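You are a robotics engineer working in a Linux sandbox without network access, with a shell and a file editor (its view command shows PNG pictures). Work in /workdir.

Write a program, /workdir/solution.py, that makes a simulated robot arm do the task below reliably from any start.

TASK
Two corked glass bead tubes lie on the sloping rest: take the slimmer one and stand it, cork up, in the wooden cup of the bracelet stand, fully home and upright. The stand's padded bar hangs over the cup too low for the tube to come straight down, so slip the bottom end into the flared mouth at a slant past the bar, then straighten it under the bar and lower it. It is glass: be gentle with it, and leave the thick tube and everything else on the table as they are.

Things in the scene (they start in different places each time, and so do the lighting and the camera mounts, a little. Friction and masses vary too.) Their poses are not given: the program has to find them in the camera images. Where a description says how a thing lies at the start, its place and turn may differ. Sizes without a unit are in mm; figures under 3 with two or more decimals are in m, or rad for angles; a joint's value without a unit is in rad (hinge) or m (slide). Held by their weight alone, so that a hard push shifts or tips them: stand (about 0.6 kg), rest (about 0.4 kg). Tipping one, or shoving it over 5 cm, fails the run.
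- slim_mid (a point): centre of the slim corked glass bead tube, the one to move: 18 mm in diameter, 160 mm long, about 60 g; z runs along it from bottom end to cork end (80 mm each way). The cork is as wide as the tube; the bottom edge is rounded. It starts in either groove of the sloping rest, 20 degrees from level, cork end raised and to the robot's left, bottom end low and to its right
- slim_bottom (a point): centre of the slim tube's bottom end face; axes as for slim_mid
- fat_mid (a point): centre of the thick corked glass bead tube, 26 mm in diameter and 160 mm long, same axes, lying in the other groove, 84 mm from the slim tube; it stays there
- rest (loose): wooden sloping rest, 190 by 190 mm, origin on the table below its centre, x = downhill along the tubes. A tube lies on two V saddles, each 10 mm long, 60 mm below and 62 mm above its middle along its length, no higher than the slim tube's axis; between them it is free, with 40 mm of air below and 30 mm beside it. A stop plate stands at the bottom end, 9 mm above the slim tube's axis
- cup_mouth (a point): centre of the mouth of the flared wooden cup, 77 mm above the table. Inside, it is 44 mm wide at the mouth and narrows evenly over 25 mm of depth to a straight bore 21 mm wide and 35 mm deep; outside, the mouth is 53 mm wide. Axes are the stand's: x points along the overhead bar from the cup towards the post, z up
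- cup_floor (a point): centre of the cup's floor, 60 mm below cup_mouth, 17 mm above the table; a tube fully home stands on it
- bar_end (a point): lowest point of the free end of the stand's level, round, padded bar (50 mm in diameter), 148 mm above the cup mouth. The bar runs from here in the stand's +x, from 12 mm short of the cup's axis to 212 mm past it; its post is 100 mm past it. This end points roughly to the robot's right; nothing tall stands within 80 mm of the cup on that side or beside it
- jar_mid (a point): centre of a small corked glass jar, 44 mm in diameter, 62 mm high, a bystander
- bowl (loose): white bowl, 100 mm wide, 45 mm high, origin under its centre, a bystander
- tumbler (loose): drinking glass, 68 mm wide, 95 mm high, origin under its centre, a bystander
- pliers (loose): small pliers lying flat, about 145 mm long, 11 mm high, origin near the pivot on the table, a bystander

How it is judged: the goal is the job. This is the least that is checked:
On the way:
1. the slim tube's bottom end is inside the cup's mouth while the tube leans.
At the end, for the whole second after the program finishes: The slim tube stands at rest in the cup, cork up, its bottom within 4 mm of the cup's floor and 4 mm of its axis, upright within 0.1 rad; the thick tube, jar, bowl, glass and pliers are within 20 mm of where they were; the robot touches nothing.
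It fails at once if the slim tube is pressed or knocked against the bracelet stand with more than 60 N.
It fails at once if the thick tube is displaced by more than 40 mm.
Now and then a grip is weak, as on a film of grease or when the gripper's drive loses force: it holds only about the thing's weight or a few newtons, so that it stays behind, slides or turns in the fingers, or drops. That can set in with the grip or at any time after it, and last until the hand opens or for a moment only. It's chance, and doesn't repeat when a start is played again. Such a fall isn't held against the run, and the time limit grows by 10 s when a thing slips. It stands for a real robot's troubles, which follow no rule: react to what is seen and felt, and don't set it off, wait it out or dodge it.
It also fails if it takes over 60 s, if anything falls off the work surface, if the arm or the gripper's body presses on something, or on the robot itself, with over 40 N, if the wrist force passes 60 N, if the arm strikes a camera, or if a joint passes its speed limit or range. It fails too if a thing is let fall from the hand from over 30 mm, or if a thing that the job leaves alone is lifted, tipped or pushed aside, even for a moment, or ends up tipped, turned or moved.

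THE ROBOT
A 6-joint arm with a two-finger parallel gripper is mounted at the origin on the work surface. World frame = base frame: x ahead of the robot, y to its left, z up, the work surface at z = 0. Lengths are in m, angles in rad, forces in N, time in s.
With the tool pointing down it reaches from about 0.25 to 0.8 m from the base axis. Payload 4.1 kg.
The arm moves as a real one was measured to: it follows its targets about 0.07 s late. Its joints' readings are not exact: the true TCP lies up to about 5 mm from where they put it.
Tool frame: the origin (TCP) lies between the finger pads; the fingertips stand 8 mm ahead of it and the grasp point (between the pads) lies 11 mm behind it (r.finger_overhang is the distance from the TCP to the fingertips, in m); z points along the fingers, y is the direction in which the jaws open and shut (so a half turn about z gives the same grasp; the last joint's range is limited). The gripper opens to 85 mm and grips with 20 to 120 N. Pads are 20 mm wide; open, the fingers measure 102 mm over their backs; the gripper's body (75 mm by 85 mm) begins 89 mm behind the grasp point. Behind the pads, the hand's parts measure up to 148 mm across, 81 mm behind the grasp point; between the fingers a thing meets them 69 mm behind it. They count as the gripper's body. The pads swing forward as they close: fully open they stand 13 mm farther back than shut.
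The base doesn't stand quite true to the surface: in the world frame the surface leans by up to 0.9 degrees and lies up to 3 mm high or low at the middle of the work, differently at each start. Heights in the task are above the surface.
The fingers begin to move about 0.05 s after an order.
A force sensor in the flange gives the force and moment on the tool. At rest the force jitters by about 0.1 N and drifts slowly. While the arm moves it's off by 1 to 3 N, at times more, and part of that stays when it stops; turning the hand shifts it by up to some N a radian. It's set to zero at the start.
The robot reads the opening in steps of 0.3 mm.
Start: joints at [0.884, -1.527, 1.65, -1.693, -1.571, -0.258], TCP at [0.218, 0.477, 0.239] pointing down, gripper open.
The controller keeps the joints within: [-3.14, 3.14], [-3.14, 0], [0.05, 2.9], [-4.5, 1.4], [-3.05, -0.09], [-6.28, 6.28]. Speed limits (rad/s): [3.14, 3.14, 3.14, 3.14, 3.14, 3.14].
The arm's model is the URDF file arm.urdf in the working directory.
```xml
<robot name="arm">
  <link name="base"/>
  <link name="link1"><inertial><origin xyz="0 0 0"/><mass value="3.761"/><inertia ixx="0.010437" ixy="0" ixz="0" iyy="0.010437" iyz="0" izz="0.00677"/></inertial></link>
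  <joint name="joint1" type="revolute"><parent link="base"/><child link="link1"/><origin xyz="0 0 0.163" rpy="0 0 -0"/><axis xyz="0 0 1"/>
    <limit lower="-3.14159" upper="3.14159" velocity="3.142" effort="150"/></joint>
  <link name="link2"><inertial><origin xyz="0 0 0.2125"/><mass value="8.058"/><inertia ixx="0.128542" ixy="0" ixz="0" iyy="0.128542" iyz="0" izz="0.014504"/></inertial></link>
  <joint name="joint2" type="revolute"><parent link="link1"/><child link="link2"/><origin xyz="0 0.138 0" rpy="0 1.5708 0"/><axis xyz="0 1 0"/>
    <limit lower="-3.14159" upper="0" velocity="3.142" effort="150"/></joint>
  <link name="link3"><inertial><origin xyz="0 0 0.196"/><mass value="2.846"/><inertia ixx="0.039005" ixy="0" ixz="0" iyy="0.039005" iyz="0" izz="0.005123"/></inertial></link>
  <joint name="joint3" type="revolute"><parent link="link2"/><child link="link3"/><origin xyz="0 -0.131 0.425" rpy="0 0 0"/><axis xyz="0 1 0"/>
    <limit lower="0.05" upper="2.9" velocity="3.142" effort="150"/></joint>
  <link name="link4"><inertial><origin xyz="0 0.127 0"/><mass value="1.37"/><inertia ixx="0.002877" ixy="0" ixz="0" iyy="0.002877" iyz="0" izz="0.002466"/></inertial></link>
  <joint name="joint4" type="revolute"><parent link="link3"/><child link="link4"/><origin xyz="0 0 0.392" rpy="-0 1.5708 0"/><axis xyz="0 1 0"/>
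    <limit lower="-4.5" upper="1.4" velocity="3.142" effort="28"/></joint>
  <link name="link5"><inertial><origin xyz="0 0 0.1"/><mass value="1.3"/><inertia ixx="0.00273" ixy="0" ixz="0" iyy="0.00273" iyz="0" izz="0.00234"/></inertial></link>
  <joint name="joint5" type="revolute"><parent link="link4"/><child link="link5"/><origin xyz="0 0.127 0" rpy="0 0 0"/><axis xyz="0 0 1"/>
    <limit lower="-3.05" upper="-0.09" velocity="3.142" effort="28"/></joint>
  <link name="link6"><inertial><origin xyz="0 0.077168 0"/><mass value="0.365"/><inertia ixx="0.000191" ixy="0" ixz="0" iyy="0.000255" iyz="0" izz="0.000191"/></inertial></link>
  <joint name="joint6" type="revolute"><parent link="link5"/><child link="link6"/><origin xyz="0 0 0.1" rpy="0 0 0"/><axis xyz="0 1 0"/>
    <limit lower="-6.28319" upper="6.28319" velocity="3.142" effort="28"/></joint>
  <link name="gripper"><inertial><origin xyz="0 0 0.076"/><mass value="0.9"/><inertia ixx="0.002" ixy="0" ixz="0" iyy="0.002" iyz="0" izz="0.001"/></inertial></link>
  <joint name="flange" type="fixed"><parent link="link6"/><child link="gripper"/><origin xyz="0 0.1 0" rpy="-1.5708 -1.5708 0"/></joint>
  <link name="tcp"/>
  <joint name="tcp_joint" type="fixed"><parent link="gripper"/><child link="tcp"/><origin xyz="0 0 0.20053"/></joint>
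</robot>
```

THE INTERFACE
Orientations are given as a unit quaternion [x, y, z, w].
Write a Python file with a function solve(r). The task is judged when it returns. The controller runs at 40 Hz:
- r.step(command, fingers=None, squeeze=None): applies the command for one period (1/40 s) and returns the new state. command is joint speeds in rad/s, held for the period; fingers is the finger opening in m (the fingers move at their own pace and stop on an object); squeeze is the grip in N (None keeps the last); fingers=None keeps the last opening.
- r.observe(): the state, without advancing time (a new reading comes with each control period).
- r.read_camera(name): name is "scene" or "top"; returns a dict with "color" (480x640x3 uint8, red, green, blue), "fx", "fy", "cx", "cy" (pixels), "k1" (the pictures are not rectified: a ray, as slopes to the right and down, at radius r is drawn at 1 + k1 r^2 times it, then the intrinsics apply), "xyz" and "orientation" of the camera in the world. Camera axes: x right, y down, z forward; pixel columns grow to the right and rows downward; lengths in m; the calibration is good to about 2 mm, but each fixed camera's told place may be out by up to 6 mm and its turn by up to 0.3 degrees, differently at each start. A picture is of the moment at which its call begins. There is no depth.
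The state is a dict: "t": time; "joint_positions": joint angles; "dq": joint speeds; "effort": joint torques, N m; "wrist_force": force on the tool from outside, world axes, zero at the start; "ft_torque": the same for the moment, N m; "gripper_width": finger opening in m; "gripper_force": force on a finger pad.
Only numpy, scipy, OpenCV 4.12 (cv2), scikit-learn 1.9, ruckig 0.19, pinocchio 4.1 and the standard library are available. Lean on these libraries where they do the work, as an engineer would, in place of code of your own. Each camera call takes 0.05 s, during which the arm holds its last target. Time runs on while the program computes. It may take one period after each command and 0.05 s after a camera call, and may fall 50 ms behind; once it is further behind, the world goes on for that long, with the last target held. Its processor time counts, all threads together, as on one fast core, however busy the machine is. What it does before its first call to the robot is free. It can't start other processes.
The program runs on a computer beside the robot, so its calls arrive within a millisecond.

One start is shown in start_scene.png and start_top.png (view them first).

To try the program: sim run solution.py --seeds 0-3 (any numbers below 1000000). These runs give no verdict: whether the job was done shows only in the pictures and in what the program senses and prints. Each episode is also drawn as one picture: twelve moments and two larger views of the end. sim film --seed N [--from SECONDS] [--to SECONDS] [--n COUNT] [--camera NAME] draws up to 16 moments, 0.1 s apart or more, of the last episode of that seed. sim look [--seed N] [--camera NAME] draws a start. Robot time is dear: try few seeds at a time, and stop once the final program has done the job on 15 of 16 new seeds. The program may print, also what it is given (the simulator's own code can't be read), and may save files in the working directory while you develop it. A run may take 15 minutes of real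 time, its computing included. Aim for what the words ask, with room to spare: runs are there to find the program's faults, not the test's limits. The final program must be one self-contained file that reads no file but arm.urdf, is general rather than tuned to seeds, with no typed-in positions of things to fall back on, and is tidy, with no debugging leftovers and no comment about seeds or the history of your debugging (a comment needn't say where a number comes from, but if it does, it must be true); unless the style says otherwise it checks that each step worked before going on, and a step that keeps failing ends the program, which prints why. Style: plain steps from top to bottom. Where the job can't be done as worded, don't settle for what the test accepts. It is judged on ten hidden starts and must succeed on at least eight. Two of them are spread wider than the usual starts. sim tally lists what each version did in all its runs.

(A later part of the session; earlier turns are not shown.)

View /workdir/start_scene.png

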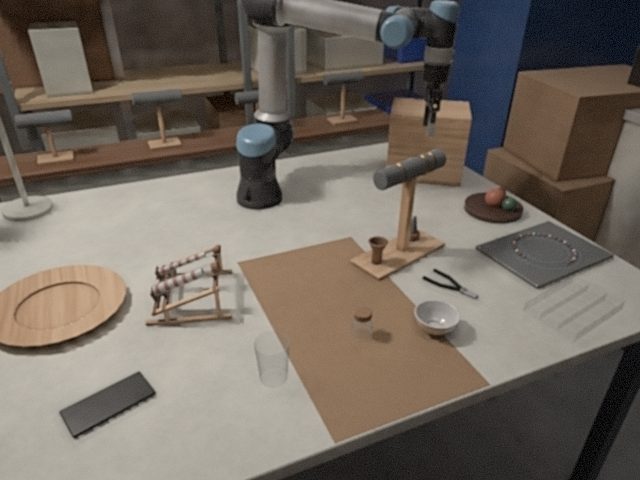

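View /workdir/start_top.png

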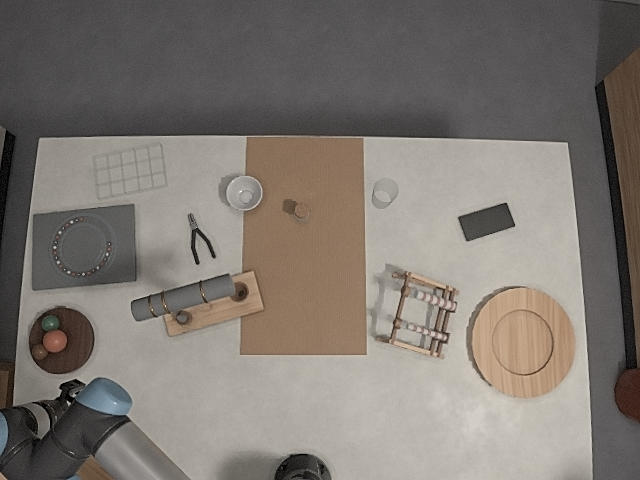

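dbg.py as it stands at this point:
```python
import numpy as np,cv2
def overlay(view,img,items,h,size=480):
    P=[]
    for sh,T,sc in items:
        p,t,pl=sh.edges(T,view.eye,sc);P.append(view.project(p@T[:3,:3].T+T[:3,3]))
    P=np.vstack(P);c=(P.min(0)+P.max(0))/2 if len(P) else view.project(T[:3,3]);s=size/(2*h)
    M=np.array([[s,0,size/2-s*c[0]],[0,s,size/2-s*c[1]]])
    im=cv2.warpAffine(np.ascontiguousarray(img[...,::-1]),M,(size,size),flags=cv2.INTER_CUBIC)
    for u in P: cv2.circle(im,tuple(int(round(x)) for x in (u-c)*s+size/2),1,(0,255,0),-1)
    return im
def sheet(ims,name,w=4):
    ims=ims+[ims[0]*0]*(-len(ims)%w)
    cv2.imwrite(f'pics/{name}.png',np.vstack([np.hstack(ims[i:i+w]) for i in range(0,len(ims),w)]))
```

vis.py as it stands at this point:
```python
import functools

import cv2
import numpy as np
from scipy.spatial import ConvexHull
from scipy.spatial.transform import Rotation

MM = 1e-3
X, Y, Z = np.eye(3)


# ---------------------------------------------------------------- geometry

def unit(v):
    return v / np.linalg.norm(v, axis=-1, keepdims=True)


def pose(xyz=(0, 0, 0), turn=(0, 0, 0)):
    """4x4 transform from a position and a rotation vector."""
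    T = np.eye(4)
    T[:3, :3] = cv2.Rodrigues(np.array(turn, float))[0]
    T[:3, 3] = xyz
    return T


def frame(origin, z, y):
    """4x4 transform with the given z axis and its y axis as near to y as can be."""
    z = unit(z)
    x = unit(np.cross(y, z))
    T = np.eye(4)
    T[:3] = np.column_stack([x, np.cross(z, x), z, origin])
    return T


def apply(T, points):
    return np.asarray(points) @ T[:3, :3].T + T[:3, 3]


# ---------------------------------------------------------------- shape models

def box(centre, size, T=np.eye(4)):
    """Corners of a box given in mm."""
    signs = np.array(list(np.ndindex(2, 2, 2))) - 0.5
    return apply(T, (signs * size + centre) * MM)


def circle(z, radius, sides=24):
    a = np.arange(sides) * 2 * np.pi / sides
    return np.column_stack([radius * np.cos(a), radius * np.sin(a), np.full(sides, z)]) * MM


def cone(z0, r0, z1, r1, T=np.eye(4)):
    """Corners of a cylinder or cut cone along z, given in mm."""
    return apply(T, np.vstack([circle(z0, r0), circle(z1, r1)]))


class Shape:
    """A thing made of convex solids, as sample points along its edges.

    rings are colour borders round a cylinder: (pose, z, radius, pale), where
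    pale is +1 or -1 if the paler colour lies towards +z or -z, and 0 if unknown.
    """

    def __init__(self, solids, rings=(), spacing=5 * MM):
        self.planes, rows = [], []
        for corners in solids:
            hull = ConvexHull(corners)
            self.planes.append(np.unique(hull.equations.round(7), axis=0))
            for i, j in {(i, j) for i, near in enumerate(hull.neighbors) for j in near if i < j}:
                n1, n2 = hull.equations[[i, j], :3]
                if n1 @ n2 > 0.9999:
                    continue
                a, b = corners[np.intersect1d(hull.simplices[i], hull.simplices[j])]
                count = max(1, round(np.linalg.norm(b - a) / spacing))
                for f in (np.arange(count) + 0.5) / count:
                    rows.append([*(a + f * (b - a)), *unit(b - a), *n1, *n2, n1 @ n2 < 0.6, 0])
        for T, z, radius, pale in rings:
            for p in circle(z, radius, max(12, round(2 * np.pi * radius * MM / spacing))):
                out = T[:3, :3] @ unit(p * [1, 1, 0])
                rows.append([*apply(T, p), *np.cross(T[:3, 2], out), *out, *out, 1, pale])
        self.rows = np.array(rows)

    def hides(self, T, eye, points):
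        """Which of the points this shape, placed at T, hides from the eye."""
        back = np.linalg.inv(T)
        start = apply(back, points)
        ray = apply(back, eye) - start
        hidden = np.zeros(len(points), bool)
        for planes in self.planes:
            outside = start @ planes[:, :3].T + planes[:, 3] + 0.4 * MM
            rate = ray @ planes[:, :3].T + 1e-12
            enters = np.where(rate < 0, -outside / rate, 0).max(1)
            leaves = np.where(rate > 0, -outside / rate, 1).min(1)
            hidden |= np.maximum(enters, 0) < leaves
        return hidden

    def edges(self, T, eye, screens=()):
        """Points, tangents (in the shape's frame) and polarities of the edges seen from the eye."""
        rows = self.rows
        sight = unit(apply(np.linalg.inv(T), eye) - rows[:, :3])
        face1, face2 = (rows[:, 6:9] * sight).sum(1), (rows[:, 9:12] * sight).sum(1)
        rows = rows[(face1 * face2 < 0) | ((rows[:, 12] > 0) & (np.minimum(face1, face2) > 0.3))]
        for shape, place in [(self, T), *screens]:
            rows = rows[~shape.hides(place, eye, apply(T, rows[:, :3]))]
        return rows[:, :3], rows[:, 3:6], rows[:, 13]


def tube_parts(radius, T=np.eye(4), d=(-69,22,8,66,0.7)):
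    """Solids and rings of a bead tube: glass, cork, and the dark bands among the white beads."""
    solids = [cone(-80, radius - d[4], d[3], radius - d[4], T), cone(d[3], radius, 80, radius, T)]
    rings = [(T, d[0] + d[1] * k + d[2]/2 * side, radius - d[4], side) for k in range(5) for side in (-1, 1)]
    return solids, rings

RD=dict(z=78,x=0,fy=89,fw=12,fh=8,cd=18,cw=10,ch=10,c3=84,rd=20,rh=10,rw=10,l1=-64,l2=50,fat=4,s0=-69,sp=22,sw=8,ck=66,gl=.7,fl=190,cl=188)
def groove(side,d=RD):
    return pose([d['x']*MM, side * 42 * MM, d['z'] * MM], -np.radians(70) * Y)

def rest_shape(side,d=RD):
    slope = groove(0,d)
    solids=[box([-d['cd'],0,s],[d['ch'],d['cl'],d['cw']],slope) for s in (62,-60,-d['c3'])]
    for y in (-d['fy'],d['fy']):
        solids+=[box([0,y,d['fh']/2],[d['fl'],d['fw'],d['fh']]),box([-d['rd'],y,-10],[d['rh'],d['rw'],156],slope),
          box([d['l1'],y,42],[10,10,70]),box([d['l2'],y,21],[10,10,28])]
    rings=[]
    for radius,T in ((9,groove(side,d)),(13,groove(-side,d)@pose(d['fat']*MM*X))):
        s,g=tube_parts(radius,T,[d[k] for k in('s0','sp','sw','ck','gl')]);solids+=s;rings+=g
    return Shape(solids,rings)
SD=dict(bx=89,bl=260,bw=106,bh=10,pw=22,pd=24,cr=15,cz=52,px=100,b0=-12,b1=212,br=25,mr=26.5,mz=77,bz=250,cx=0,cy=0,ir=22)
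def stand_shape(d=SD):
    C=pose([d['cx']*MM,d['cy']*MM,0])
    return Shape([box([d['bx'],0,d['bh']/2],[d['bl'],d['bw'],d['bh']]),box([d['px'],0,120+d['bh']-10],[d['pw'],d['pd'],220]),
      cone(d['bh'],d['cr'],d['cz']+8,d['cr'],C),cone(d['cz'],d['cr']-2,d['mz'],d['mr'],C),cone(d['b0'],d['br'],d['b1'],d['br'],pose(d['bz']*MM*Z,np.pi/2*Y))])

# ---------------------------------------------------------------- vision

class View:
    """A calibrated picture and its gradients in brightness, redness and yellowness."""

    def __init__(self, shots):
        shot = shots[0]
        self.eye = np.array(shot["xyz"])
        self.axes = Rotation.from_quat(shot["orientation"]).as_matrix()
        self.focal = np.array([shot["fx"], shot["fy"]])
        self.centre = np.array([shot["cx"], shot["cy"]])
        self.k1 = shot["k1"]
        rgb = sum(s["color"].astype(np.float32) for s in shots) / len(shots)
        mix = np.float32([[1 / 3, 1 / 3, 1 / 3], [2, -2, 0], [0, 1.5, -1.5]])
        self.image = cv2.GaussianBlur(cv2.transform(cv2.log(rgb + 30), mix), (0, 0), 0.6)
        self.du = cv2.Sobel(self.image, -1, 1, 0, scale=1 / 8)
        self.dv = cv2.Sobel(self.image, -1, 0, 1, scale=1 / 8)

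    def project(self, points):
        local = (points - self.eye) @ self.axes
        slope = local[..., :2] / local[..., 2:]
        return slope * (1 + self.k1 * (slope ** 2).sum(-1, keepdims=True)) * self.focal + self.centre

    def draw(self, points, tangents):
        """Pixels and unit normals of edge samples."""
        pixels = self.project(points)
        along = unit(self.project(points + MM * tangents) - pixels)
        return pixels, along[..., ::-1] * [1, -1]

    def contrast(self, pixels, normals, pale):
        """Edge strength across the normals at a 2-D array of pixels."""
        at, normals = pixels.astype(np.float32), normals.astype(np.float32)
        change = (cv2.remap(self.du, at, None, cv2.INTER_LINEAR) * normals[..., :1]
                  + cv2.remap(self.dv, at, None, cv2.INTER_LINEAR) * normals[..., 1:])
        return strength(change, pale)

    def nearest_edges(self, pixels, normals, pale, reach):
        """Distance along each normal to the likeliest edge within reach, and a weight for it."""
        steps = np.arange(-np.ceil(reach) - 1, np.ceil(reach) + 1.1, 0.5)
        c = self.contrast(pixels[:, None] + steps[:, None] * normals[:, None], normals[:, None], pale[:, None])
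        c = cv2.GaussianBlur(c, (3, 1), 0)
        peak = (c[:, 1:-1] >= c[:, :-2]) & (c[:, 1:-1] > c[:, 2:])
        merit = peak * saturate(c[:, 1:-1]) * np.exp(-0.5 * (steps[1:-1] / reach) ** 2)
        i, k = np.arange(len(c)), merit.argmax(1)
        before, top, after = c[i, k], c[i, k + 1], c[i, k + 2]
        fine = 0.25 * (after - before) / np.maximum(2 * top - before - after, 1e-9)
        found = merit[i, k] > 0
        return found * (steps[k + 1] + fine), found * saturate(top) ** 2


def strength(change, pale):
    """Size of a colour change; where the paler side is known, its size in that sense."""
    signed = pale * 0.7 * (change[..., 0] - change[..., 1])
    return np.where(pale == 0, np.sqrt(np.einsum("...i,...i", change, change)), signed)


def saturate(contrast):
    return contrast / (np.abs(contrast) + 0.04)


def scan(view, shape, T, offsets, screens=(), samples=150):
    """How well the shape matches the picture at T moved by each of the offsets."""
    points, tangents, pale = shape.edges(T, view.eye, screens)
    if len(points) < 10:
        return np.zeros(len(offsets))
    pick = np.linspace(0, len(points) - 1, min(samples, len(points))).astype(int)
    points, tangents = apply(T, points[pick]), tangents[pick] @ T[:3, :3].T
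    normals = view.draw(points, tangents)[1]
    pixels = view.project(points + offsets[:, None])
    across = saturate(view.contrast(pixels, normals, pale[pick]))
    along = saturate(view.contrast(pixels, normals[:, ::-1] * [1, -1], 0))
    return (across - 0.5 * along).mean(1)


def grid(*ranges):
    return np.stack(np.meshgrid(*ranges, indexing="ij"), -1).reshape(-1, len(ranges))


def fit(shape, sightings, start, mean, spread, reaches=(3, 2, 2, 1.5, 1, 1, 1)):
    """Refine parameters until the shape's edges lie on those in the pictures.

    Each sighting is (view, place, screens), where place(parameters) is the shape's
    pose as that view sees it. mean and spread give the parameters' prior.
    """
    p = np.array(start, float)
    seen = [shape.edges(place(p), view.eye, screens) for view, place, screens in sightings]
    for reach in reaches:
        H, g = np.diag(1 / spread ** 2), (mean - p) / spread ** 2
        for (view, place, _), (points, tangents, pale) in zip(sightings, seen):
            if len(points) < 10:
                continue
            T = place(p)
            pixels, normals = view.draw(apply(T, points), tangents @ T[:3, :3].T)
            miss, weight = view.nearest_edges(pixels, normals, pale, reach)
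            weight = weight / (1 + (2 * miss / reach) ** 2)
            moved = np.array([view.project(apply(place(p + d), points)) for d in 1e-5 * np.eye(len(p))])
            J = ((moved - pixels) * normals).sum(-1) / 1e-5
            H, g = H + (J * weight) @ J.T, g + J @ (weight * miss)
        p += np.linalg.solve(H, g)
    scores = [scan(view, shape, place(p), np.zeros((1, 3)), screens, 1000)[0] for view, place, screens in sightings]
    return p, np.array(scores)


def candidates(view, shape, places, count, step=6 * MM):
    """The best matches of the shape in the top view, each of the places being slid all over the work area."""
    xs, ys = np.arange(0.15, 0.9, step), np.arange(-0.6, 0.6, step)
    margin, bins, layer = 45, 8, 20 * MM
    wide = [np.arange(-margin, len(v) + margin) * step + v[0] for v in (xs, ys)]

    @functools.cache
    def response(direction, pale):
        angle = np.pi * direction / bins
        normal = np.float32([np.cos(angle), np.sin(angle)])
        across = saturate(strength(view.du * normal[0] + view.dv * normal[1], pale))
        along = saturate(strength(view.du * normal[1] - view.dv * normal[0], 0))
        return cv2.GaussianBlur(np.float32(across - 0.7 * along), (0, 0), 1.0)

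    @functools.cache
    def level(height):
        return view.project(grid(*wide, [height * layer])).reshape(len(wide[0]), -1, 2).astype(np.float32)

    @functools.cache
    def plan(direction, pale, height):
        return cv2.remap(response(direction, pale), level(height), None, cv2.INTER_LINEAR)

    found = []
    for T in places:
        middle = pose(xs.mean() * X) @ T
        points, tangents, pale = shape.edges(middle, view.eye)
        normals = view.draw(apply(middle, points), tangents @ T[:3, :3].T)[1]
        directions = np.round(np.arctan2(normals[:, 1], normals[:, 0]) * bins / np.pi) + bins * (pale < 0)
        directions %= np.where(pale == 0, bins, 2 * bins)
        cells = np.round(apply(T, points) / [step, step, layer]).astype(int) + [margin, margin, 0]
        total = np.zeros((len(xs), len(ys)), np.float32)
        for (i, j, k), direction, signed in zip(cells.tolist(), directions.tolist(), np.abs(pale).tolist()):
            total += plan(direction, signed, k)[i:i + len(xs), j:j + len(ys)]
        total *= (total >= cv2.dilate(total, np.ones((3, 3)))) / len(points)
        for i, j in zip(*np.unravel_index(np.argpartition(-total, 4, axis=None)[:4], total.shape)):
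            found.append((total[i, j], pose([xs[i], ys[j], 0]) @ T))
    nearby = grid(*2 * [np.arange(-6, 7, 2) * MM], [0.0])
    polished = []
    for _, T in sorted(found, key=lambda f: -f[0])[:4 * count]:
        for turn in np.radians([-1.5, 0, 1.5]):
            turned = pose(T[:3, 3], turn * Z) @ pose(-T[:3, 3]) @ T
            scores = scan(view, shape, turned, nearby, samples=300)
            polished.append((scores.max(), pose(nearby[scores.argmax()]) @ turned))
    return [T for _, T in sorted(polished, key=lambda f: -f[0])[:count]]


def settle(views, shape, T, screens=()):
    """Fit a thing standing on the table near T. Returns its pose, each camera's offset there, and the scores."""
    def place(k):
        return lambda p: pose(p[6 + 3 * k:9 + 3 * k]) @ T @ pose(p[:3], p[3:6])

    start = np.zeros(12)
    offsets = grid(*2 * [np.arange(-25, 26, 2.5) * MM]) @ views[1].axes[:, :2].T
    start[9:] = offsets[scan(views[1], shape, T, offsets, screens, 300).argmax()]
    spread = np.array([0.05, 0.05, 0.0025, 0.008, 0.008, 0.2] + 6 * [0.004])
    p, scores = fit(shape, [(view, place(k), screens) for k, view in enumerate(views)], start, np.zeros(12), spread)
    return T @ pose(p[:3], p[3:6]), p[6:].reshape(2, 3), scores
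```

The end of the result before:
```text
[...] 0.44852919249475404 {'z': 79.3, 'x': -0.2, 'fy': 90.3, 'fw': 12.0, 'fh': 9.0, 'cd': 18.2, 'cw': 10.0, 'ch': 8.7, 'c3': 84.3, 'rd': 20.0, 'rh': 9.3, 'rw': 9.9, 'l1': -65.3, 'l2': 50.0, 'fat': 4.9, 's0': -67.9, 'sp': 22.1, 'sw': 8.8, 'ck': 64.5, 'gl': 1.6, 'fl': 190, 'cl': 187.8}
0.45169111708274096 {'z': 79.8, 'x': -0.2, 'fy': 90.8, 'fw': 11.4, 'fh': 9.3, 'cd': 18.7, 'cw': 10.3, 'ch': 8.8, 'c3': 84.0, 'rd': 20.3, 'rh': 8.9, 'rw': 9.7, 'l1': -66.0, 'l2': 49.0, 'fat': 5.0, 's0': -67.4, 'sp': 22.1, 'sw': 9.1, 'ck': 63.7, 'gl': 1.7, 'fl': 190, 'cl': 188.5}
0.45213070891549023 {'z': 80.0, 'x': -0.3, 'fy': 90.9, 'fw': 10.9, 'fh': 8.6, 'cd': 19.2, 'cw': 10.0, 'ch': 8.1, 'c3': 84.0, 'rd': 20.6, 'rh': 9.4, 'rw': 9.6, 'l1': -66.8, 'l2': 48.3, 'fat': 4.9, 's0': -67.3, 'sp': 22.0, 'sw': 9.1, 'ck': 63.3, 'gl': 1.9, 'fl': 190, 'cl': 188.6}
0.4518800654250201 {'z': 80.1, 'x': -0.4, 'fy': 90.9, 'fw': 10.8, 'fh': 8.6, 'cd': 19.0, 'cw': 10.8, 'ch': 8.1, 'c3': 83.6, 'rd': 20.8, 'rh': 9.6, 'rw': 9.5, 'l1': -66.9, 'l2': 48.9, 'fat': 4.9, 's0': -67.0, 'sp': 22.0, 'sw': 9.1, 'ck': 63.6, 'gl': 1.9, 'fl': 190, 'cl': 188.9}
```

```bash
cd /workdir; python3 - <<'E'
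s=open('vis.py').read()
a=s.index("def tube_parts");b=s.index("# ---------------------------------------------------------------- vision")
s=s[:a]+'''def tube_parts(radius, T=np.eye(4)):
    """Solids and rings of a tube as it shows: the beads, the cork, and five dark bands among the beads."""
    solids = [cone(-79, radius - 1.5, 64, radius - 1.5, T), cone(64, radius, 80, radius, T)]
    rings = [(T, -67.5 + 22 * k + 4.5 * side, radius - 1.5, side) for k in range(5) for side in (-1, 1)]
    return solids, rings


def groove(side):
    """Pose in the rest's frame of the slim tube lying in the groove on the given side (+1 or -1)."""
    return pose([0, side * 42 * MM, 80 * MM], -np.radians(70) * Y)


def rest_shape(side, with_slim):
    """The rest and the thick tube, the slim tube's groove being on the given side."""
    slope = groove(0)
    solids = [box([-19, 0, s], [8.5, 189, 10], slope) for s in (62, -60, -84)]
    for y in (-90.5, 90.5):
        solids += [box([0, y, 4.5], [190, 11, 9]), box([-20.5, y, -10], [9.5, 9.5, 156], slope),
                   box([-66, y, 43], [10, 10, 70]), box([49, y, 22], [10, 10, 28])]
    tubes = [tube_parts(13, groove(-side) @ pose(5 * MM * X))] + with_slim * [tube_parts(9, groove(side))]
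    return Shape(solids + [s for t in tubes for s in t[0]], [ring for t in tubes for ring in t[1]])


def hand_shape(opening):
    """Envelope of the fingers, their links, the body and the wrist in the tool frame; opening in mm."""
    fingers = [box([0, side * (opening / 2 + 5), -22], [22, 10, 60]) for side in (-1, 1)]
    links = [np.vstack([box([0, side * (opening / 2 + 9), -52], [28, 18, 4]),
                        box([0, side * (opening / 8 + 34), -100], [38, opening / 4 + 60, 36])]) for side in (-1, 1)]
    return Shape(fingers + links + [box([0, 0, -150], [75, 85, 100]), cone(-360, 58, -200, 45)], spacing=10 * MM)


TUBE = Shape(*tube_parts(9), spacing=3 * MM)
HAND = hand_shape(18)
STAND = Shape([box([88.5, 0, 5.5], [261.5, 110, 11]), box([100.5, 0, 121], [21.5, 26, 220]),
               cone(11, 14.2, 58, 14.2), cone(51, 12.3, 76.3, 25.5),
               cone(-11, 25, 211, 25, pose(250.3 * MM * Z, np.pi / 2 * Y))])
FULL_REST = {side: rest_shape(side, True) for side in (-1, 1)}
EMPTY_REST = {side: rest_shape(side, False) for side in (-1, 1)}


'''+s[b:]
s=s.replace("import numpy as np\n","import numpy as np\nimport pinocchio as pin\n",1)
s=s.replace("X, Y, Z = np.eye(3)\n",'''DT = 1 / 40
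X, Y, Z = np.eye(3)

TUBE_WIDTH, HALF_TUBE = 18 * MM, 80 * MM
MOUTH_HEIGHT, CUP_DEPTH = 77 * MM, 60 * MM
SQUEEZE = 40.0                  # N
PITCH = np.radians(35)          # how far the hand points down when the tube it holds is upright
LEAN = np.radians(18)           # slant of the tube as it enters the cup
TRAVEL_HEIGHT = 0.34            # the open hand clears the stand at this height
CARRY_HEIGHT = 0.21             # the held tube clears all but the stand at this height

cv2.setNumThreads(1)


class StepFailed(Exception):
    """A step didn't work; the message says why."""
''',1)
open('vis.py','w').write(s)
E
cat > mot.py <<'E'


# ---------------------------------------------------------------- arm

def ease(f):
    """Minimum-jerk progress for a fraction of the time."""
    return f ** 3 * (10 - 15 * f + 6 * f * f)


def between(A, B):
    """The straight path from pose A to pose B, as a function of progress."""
    turn = Rotation.from_matrix(B[:3, :3] @ A[:3, :3].T).as_rotvec()
    return lambda s: pose(A[:3, 3] + s * (B[:3, 3] - A[:3, 3]), s * turn) @ pose(-A[:3, 3]) @ A


class Arm:
    """Cartesian moves, fingers, force and pictures on top of the joint-speed interface."""

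    def __init__(self, r):
        self.r = r
        self.model = pin.buildModelFromUrdf("arm.urdf")
        self.data = self.model.createData()
        self.tool = self.model.getFrameId("tcp")
        self.state = r.observe()
        self.target = np.array(self.state["joint_positions"])
        self.holding = False

    def forward(self, q):
        pin.framesForwardKinematics(self.model, self.data, np.asarray(q))
        return self.data.oMf[self.tool].homogeneous.copy()

    def inverse(self, T, q):
        for _ in range(4):
            now = self.forward(q)
            error = np.r_[T[:3, 3] - now[:3, 3], pin.log3(T[:3, :3] @ now[:3, :3].T)]
            J = pin.computeFrameJacobian(self.model, self.data, q, self.tool, pin.LOCAL_WORLD_ALIGNED)
            q = q + J.T @ np.linalg.solve(J @ J.T + 1e-6 * np.eye(6), error)
        room = np.minimum(q - self.model.lowerPositionLimit, self.model.upperPositionLimit - q)
        if np.linalg.norm(error) > 1e-3 or room.min() < 0.03:
            raise StepFailed("the move is out of the arm's reach")
        return q

    def tcp(self):
        return self.forward(self.state["joint_positions"])

    def aim(self):
        """The tool pose last ordered."""
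        return self.forward(self.target)

    def step(self, q=None, fingers=None):
        speed = np.zeros(6) if q is None else (q - self.target) / DT
        speed /= max(1.0, np.abs(speed).max() / 2.5)
        self.target = self.target + speed * DT
        self.state = self.r.step(speed, fingers=fingers, squeeze=SQUEEZE)

    def wait(self, seconds):
        """Hold still; returns the mean wrist force over that time."""
        forces = []
        for _ in range(round(seconds / DT)):
            self.step()
            forces.append(self.state["wrist_force"])
        return np.mean(forces, axis=0)

    def lost(self):
        return self.holding and self.state["gripper_width"] < 0.6 * TUBE_WIDTH

    def check_hold(self):
        if self.lost():
            self.holding = False
            raise StepFailed("the tube slipped out of the fingers")

    def move(self, goal, speed=0.4):
        """Go straight to a tool pose, braking on the way if the tube is lost."""
        start = self.aim()
        path, knots, joints = between(start, goal), np.linspace(0, 1, 31), [self.target]
        for s in knots[1:]:
            joints.append(self.inverse(path(s), joints[-1]))
        length = np.linalg.norm(goal[:3, 3] - start[:3, 3])
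        swing = np.abs(np.diff(joints, axis=0)).max() / knots[1]
        seconds = max(0.25, length / speed, np.sqrt(length / 0.35), swing / 1.1, np.sqrt(swing / 1.2))
        curve, done, pace = CubicSpline(knots, joints), 0.0, 1.0
        while done < 1 and pace > 0:
            done = min(1.0, done + pace * DT / seconds)
            self.step(curve(ease(done)))
            pace -= 0.1 * self.lost()
        self.check_hold()

    def fingers(self, opening, seconds):
        for width in np.linspace(self.state["gripper_width"], opening, round(seconds / DT) + 1)[1:]:
            self.step(fingers=width)

    def look(self, shots=2):
        """Come to rest and take the top and scene views."""
        self.wait(0.2)
        pictures = [[self.r.read_camera(name) for _ in range(shots)] for name in ("top", "scene")]
        self.step()
        self.check_hold()
        return [View(p) for p in pictures]


# ---------------------------------------------------------------- finding things

class Scene:
    """Where the rest and the stand are, and each camera's offset at those places."""

    def __init__(self, views):
        turns = np.radians(np.arange(-72, 73, 4))
        starts = candidates(views[0], FULL_REST[1], [pose(turn=(a - np.pi / 2) * Z) for a in turns], 3)
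        fits = [(*settle(views, FULL_REST[side], T), side) for T in starts for side in (-1, 1)]
        self.rest, self.rest_shifts, rest_scores, self.side = max(fits, key=lambda f: f[2].sum())
        starts = candidates(views[0], STAND, [pose(turn=(a + np.pi / 2) * Z) for a in turns], 4)
        fits = [settle(views, STAND, T) for T in starts]
        self.stand, self.shifts, stand_scores = max(fits, key=lambda f: f[2].sum())
        print('scene', rest_scores, stand_scores, self.side, self.rest[:3,3], self.stand[:3,3], self.stand[:3,0], self.rest[:3,2], self.stand[:3,2])  #D
        if rest_scores.min() < 0.25 or stand_scores.min() < 0.3:
            raise StepFailed("the rest or the stand wasn't found in the pictures")
        self.views = views
        up = unit(self.stand[:3, 2] + self.rest[:3, 2])
        self.mouth = frame(apply(self.stand, MOUTH_HEIGHT * Z), up, self.stand[:3, 1])


class Grip:
    """The tube's pose in the hand, and the offset of the hand as seen from where its joints put it."""

    def __init__(self, tube_in_hand):
        self.tube = frame(tube_in_hand[:3, 3] * [1, 0, 1], tube_in_hand[:3, 2] * [1, 0, 1], tube_in_hand[:3, 1] * Y)
        self.offset = np.zeros(3)

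    def tube_pose(self, tcp):
        return pose(self.offset) @ tcp @ self.tube

    def tcp_for(self, tube):
        return pose(-self.offset) @ tube @ np.linalg.inv(self.tube)

    def screens(self, scene, tcp, k):
        shift = pose(scene.shifts[k])
        return [(HAND, shift @ pose(self.offset) @ tcp), (STAND, shift @ scene.stand)]

    def search(self, scene, views, tcp):
        """Find the tube however it may have slid or turned between the pads."""
        def best(tubes, moves, samples):
            found = []
            for tube in tubes:
                T = pose(self.offset) @ tcp @ tube
                scores = sum(scan(view, TUBE, pose(scene.shifts[k]) @ T, moves @ T[:3, :3].T,
                                  self.screens(scene, tcp, k), samples) for k, view in enumerate(views))
                found.append((scores.max() / 2, tube, moves[scores.argmax()]))
            return max(found, key=lambda f: f[0])

        near = np.arange(-10, 11, 2.5) * MM
        score, tube, move = best([self.tube], grid(near, near, np.arange(-60, 61, 2.5) * MM), 100)
        print('search', score, move)  #D
        if score < 0.35:
            pivot = pose(-7 * MM * Z)
            tubes = [pivot @ pose(turn=a * Y) @ np.linalg.inv(pivot) @ self.tube for a in np.arange(-1.2, 1.21, 0.08)]
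            near = np.arange(-8, 9, 4) * MM
            score, tube, move = best(tubes, grid(near, near, np.arange(-72, 73, 4) * MM), 70)
            print('search', score, move)  #D
        self.tube = tube @ pose(move * [1, 0, 1])
        self.offset = self.offset + move[1] * (tcp @ tube)[:3, 1]

    def refine(self, scene, looks):
        """Fit the grip to (views, tcp) pairs, favouring the last. Returns the last pair's scores."""
        def place(k, tcp, earlier):
            return lambda p: (pose(scene.shifts[k] + p[:3] + earlier * p[8:]) @ tcp
                              @ self.tube @ pose(p[3:6], [p[6], p[7], 0]))

        sightings = [(view, place(k, tcp, n < len(looks) - 1), self.screens(scene, tcp, k))
                     for n, (views, tcp) in enumerate(looks) for k, view in enumerate(views)]
        spread = np.array([0.005] * 3 + [0.005, 0.0005, 0.008, 0.005, 0.05] + [0.0005] * 3)
        p, scores = fit(TUBE, sightings, np.r_[self.offset, np.zeros(8)], np.zeros(11), spread)
        self.offset, self.tube = p[:3], self.tube @ pose(p[3:6], [p[6], p[7], 0])
        print('refine', p * 1000, scores)  #D
        return scores[-2:]


# ---------------------------------------------------------------- steps

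def grasp_pose(tube, pitch, along, depth, roll=0.0):
    """Tool pose that takes the tube from above, `along` its axis from the middle and `depth` behind the TCP."""
    axis = tube[:3, 2]
    across = pose(turn=roll * axis)[:3, :3] @ unit(np.cross(Z, axis))
    forward = np.cos(pitch) * np.cross(across, axis) - np.sin(pitch) * axis
    return frame(tube[:3, 3] + along * axis + depth * forward, forward, across)


def at_height(T, height):
    return pose((height - T[2, 3]) * Z) @ T


def centre_fingers(arm):
    """Close slowly until one pad touches the tube, then move the hand so that the tube is midway."""
    arm.wait(0.2)
    zero, across = arm.wait(0.2), arm.aim()[:3, 1]
    order, push = arm.state["gripper_width"], 0.0
    while order > TUBE_WIDTH - MM and abs(push) < 0.4:
        order -= 0.6 * MM
        arm.step(fingers=order)
        push = 0.5 * push + 0.5 * (arm.state["wrist_force"] - zero) @ across
    gap = (arm.state["gripper_width"] - TUBE_WIDTH) / 2
    print('centre', push, gap)  #D
    if abs(push) >= 0.4 and gap > 0.5 * MM:
        arm.step(fingers=arm.state["gripper_width"])
        arm.move(pose(np.sign(push) * gap * across) @ arm.aim())


def pick(arm, tube, grasp, opening):
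    """Take the tube and lift it. Returns the grip as planned."""
    if grasp[:3, 1] @ arm.aim()[:3, 1] < 0:
        grasp = grasp @ pose(turn=np.pi * Z)
    above = grasp @ pose(-60 * MM * Z)
    arm.step(fingers=opening)
    arm.move(at_height(arm.aim(), TRAVEL_HEIGHT))
    arm.move(at_height(above, TRAVEL_HEIGHT), 0.55)
    arm.move(above)
    arm.move(grasp, 0.08)
    centre_fingers(arm)
    arm.fingers(TUBE_WIDTH - 4 * MM, 0.35)
    arm.step(fingers=0.0)
    arm.wait(0.25)
    if abs(arm.state["gripper_width"] - TUBE_WIDTH) > 3.5 * MM:
        raise StepFailed(f"the fingers closed to {arm.state['gripper_width'] / MM:.0f} mm, not on the slim tube")
    arm.holding = True
    grip = Grip(np.linalg.inv(grasp) @ frame(tube[:3, 3], tube[:3, 2], np.cross(tube[:3, 2], grasp[:3, 2])))
    arm.move(pose(25 * MM * Z) @ arm.aim(), 0.05)
    arm.move(at_height(arm.aim(), CARRY_HEIGHT), 0.15)
    return grip


def hand_heading(scene):
    """Bearing of the hand from the bar's direction that leaves the scene camera a side view of the tube."""
    sight = -apply(np.linalg.inv(scene.mouth), scene.views[1].eye)
    return np.clip(np.arctan2(sight[1], sight[0]) - np.radians(52), -np.radians(45), np.radians(45))


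def in_cup(scene, depth, lean):
    """Tube pose with its bottom end on the cup's axis, `depth` below the mouth, leaning away from the bar."""
    return scene.mouth @ pose(-depth * Z, -lean * Y) @ pose(HALF_TUBE * Z, hand_heading(scene) * Z)


def measure_grip(arm, scene, grip):
    """Show the tube to both cameras in front of the stand, then again over the cup's mouth."""
    hover = in_cup(scene, -14 * MM, LEAN)
    front = grip.tcp_for(hover)
    front[:3, 3] = apply(scene.stand, [-0.115, 0, CARRY_HEIGHT])
    rolled = [front @ pose(turn=side * np.pi / 2 * Z) for side in (-1, 1)]
    arm.move(min(rolled, key=lambda T: grip.tube_pose(T)[:3, 2] @ T[:3, 3]), 0.2)
    first = (arm.look(), arm.tcp())
    grip.search(scene, *first)
    if grip.refine(scene, [first]).min() < 0.2:
        raise StepFailed("the tube wasn't seen in the hand")
    arm.move(front)
    arm.move(grip.tcp_for(hover), 0.12)
    second = (arm.look(), arm.tcp())
    grip.refine(scene, [first, second])
    arm.dbg = [(v, [(TUBE, pose(scene.shifts[k]) @ grip.tube_pose(t), grip.screens(scene, t, k)), (*grip.screens(scene, t, k)[0], ())]) for vs, t in (first, second) for k, v in enumerate(vs)]  #D
    arm.move(grip.tcp_for(hover), 0.03)


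def feel_along(arm, grip, path, seconds, zero, profile=ease):
    """Move the tube along a path, giving way to side forces. Returns False if stopped by a contact."""
    steps, force = max(1, round(seconds / DT)), np.zeros(3)
    for n in range(1, steps + 1):
        arm.step(arm.inverse(grip.tcp_for(path(profile(n / steps))), arm.target))
        arm.check_hold()
        force = 0.4 * force + 0.6 * (arm.state["wrist_force"] - zero)
        side = np.linalg.norm(force[:2])
        if force[2] > 3.5 or side > 7:
            return False
        if side > 2:
            grip.offset[:2] -= force[:2] / side * min(side - 2, 3) * 0.1 * MM
    return True


def insert(arm, scene, grip):
    def sweep(depth0, lean0, depth1, lean1):
        return lambda s: in_cup(scene, depth0 + s * (depth1 - depth0), lean0 + s * (lean1 - lean0))

    arm.wait(0.1)
    zero = arm.wait(0.2)
    print(feel_along(arm, grip, sweep(-14 * MM, LEAN, 20 * MM, 0.8 * LEAN), 1.2, zero))
    print(feel_along(arm, grip, sweep(20 * MM, 0.8 * LEAN, 24 * MM, 0), 1.2, zero))
    arm.wait(0.1)
    zero = arm.wait(0.2)
    print(feel_along(arm, grip, sweep(24 * MM, 0, 55 * MM, 0), 1.4, zero))
    print(feel_along(arm, grip, sweep(55 * MM, 0, 67 * MM, 0), 2.4, zero, lambda f: f))
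    arm.wait(0.2)
    print('bottom', apply(np.linalg.inv(scene.mouth) @ grip.tube_pose(arm.tcp()), -HALF_TUBE * Z) * 1000)
    arm.holding = False
    arm.fingers(24 * MM, 0.5)
    arm.fingers(50 * MM, 0.4)
    arm.move(pose(-0.1 * in_cup(scene, 0, 0)[:3, 0]) @ arm.aim(), 0.12)


def solve(r):
    arm = Arm(r)
    scene = Scene(arm.look(3))
    tube = scene.rest @ groove(scene.side)
    grip = pick(arm, tube, grasp_pose(tube, PITCH, 0, 8 * MM), 44 * MM)
    measure_grip(arm, scene, grip)
    insert(arm, scene, grip)
    arm.look()
E
sed -i 's/^from scipy.spatial import ConvexHull/from scipy.interpolate import CubicSpline\n&/' vis.py
cat > harness.py <<'E'

import pickle as _pk
np.set_printoptions(precision=3,suppress=True,linewidth=200)
_solve=solve
_arms=[]
_init=Arm.__init__
def _i(self,r): _init(self,r);_arms.append(self)
Arm.__init__=_i
class _R:
    def __init__(s,r): s.r=r;s.log=[];s.pics=[];s.finger_overhang=r.finger_overhang
    def observe(s): return s.r.observe()
    def step(s,c,fingers=None,squeeze=None):
        if 'FAULT' in globals(): fingers,squeeze=FAULT(s,_arms[0],fingers,squeeze)
        st=s.r.step(c,fingers=fingers,squeeze=squeeze);s.log.append((st,_arms[0].target.copy()));return st
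    def read_camera(s,n):
        c=s.r.read_camera(n);s.pics.append((len(s.log),n,c));return c
def solve(r):
    R=_R(r)
    try: _solve(R)
    finally:
        tag='%05d'%(abs(R.pics[0][2]['xyz'][0])*1e7%1e5);print('tag',tag,'t',R.log[-1][0]['t'])
        ov=[]
        for v,items in getattr(_arms[0],'dbg',[]):
            ov.append((v.rgb,[v.project(apply(T,sh.edges(T,v.eye,sc)[0])) for sh,T,sc in items]))
        _pk.dump((R.log,R.pics,ov),open(f'data/run_{tag}.pkl','wb'))
_vi=View.__init__
def _v(self,shots): _vi(self,shots);self.rgb=shots[0]['color']
View.__init__=_v
E
cat > show.py <<'E'
import pickle,sys,numpy as np,cv2
from dbg import sheet
ims=[]
for tag in sys.argv[1:]:
    for img,PP in pickle.load(open(f'data/run_{tag}.pkl','rb'))[2]:
        P=PP[0] if len(PP[0]) else PP[1];c=(P.min(0)+P.max(0))/2;size=480;s=size/110
        im=cv2.warpAffine(np.ascontiguousarray(img[...,::-1]),np.array([[s,0,size/2-s*c[0]],[0,s,size/2-s*c[1]]]),(size,size),flags=cv2.INTER_CUBIC)
        for P,col in zip(PP,[(0,255,0),(255,128,0)]):
            for u in P: cv2.circle(im,tuple(int(round(x)) for x in (u-c)*s+size/2),1,col,-1)
        ims.append(im)
sheet(ims,'a')
E
cat > lg.py <<'E'
import pickle,sys,numpy as np,pinocchio as pin
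np.set_printoptions(precision=1,suppress=True,linewidth=200,floatmode='fixed',sign=' ')
m=pin.buildModelFromUrdf('arm.urdf');d=m.createData()
def fk(q): pin.framesForwardKinematics(m,d,q);return d.oMf[m.getFrameId('tcp')].translation*1000
L=pickle.load(open(f'data/run_{sys.argv[1]}.pkl','rb'))[0]
for s,q in [x for x in L if float(sys.argv[2])<=x[0]['t']<=float(sys.argv[3])][::int(sys.argv[4])]:
    p=fk(s['joint_positions']);print('%.2f'%s['t'],p,fk(q)-p,s['wrist_force'],'w%.1f g%.1f'%(s['gripper_width']*1000,s['gripper_force']))
E
cat vis.py mot.py harness.py > dev.py; sim run dev.py --seeds 0-1
```

```text
seed 0: ran (24.41 s, 1.81 s of it while the program computed)
  peaks (forces smoothed over 0.04 s; joint_speed as a share of its limit): {'wrist_N': 6.84, 'joint_speed': 0.65}
  printed:
    scene [0.435 0.402] [0.587 0.559] 1 [ 0.564 -0.107  0.001] [0.53  0.21  0.005] [-0.554  0.832  0.01 ] [-0.004 -0.01   1.   ] [ 0.004 -0.009  1.   ]
    centre 0.9442541728127605 0.0031729999999999987
    search 0.3557873452071797 [-0.005  0.    -0.003]
    refine [-0.529  0.332 -0.01   0.596 -0.     0.47   0.088  8.566  0.     0.     0.   ] [0.422 0.262]
    refine [-0.243  0.334  0.533  0.398  0.208  0.269  0.716 -0.24   0.091 -0.031 -0.109] [0.418 0.262 0.412 0.377]
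    True
    True
    True
    False
    bottom [  0.029  -0.251 -57.965]
    tag 57871 t 23.1083
seed 1: ran (24.99 s, 1.97 s of it while the program computed)
  peaks (forces smoothed over 0.04 s; joint_speed as a share of its limit): {'wrist_N': 5.64, 'joint_speed': 0.65}
  printed:
    scene [0.457 0.465] [0.495 0.568] -1 [ 0.517 -0.344 -0.002] [0.643 0.217 0.001] [-0.563  0.827  0.01 ] [0.007 0.002 1.   ] [ 0.011 -0.004  1.   ]
    centre 0.5982312228556456 0.008930499999999997
    search 0.37022038704119486 [-0.003  0.     0.005]
    refine [-0.081 -0.065  0.009 -0.001  0.     0.256 -0.011 -2.309  0.     0.     0.   ] [0.357 0.4  ]
    refine [-5.399 -0.75   1.74  -2.487  0.17  -4.906  1.181  2.954  0.067 -0.032 -0.044] [0.355 0.399 0.407 0.413]
    True
    True
    True
    False
    bottom [  0.127  -0.309 -58.089]
    tag 30794 t 23.6917
seed 0 drawn, picture: /workdir/pics/film_8_0.png
seed 1 drawn, picture: /workdir/pics/film_8_1.png
2 run
```

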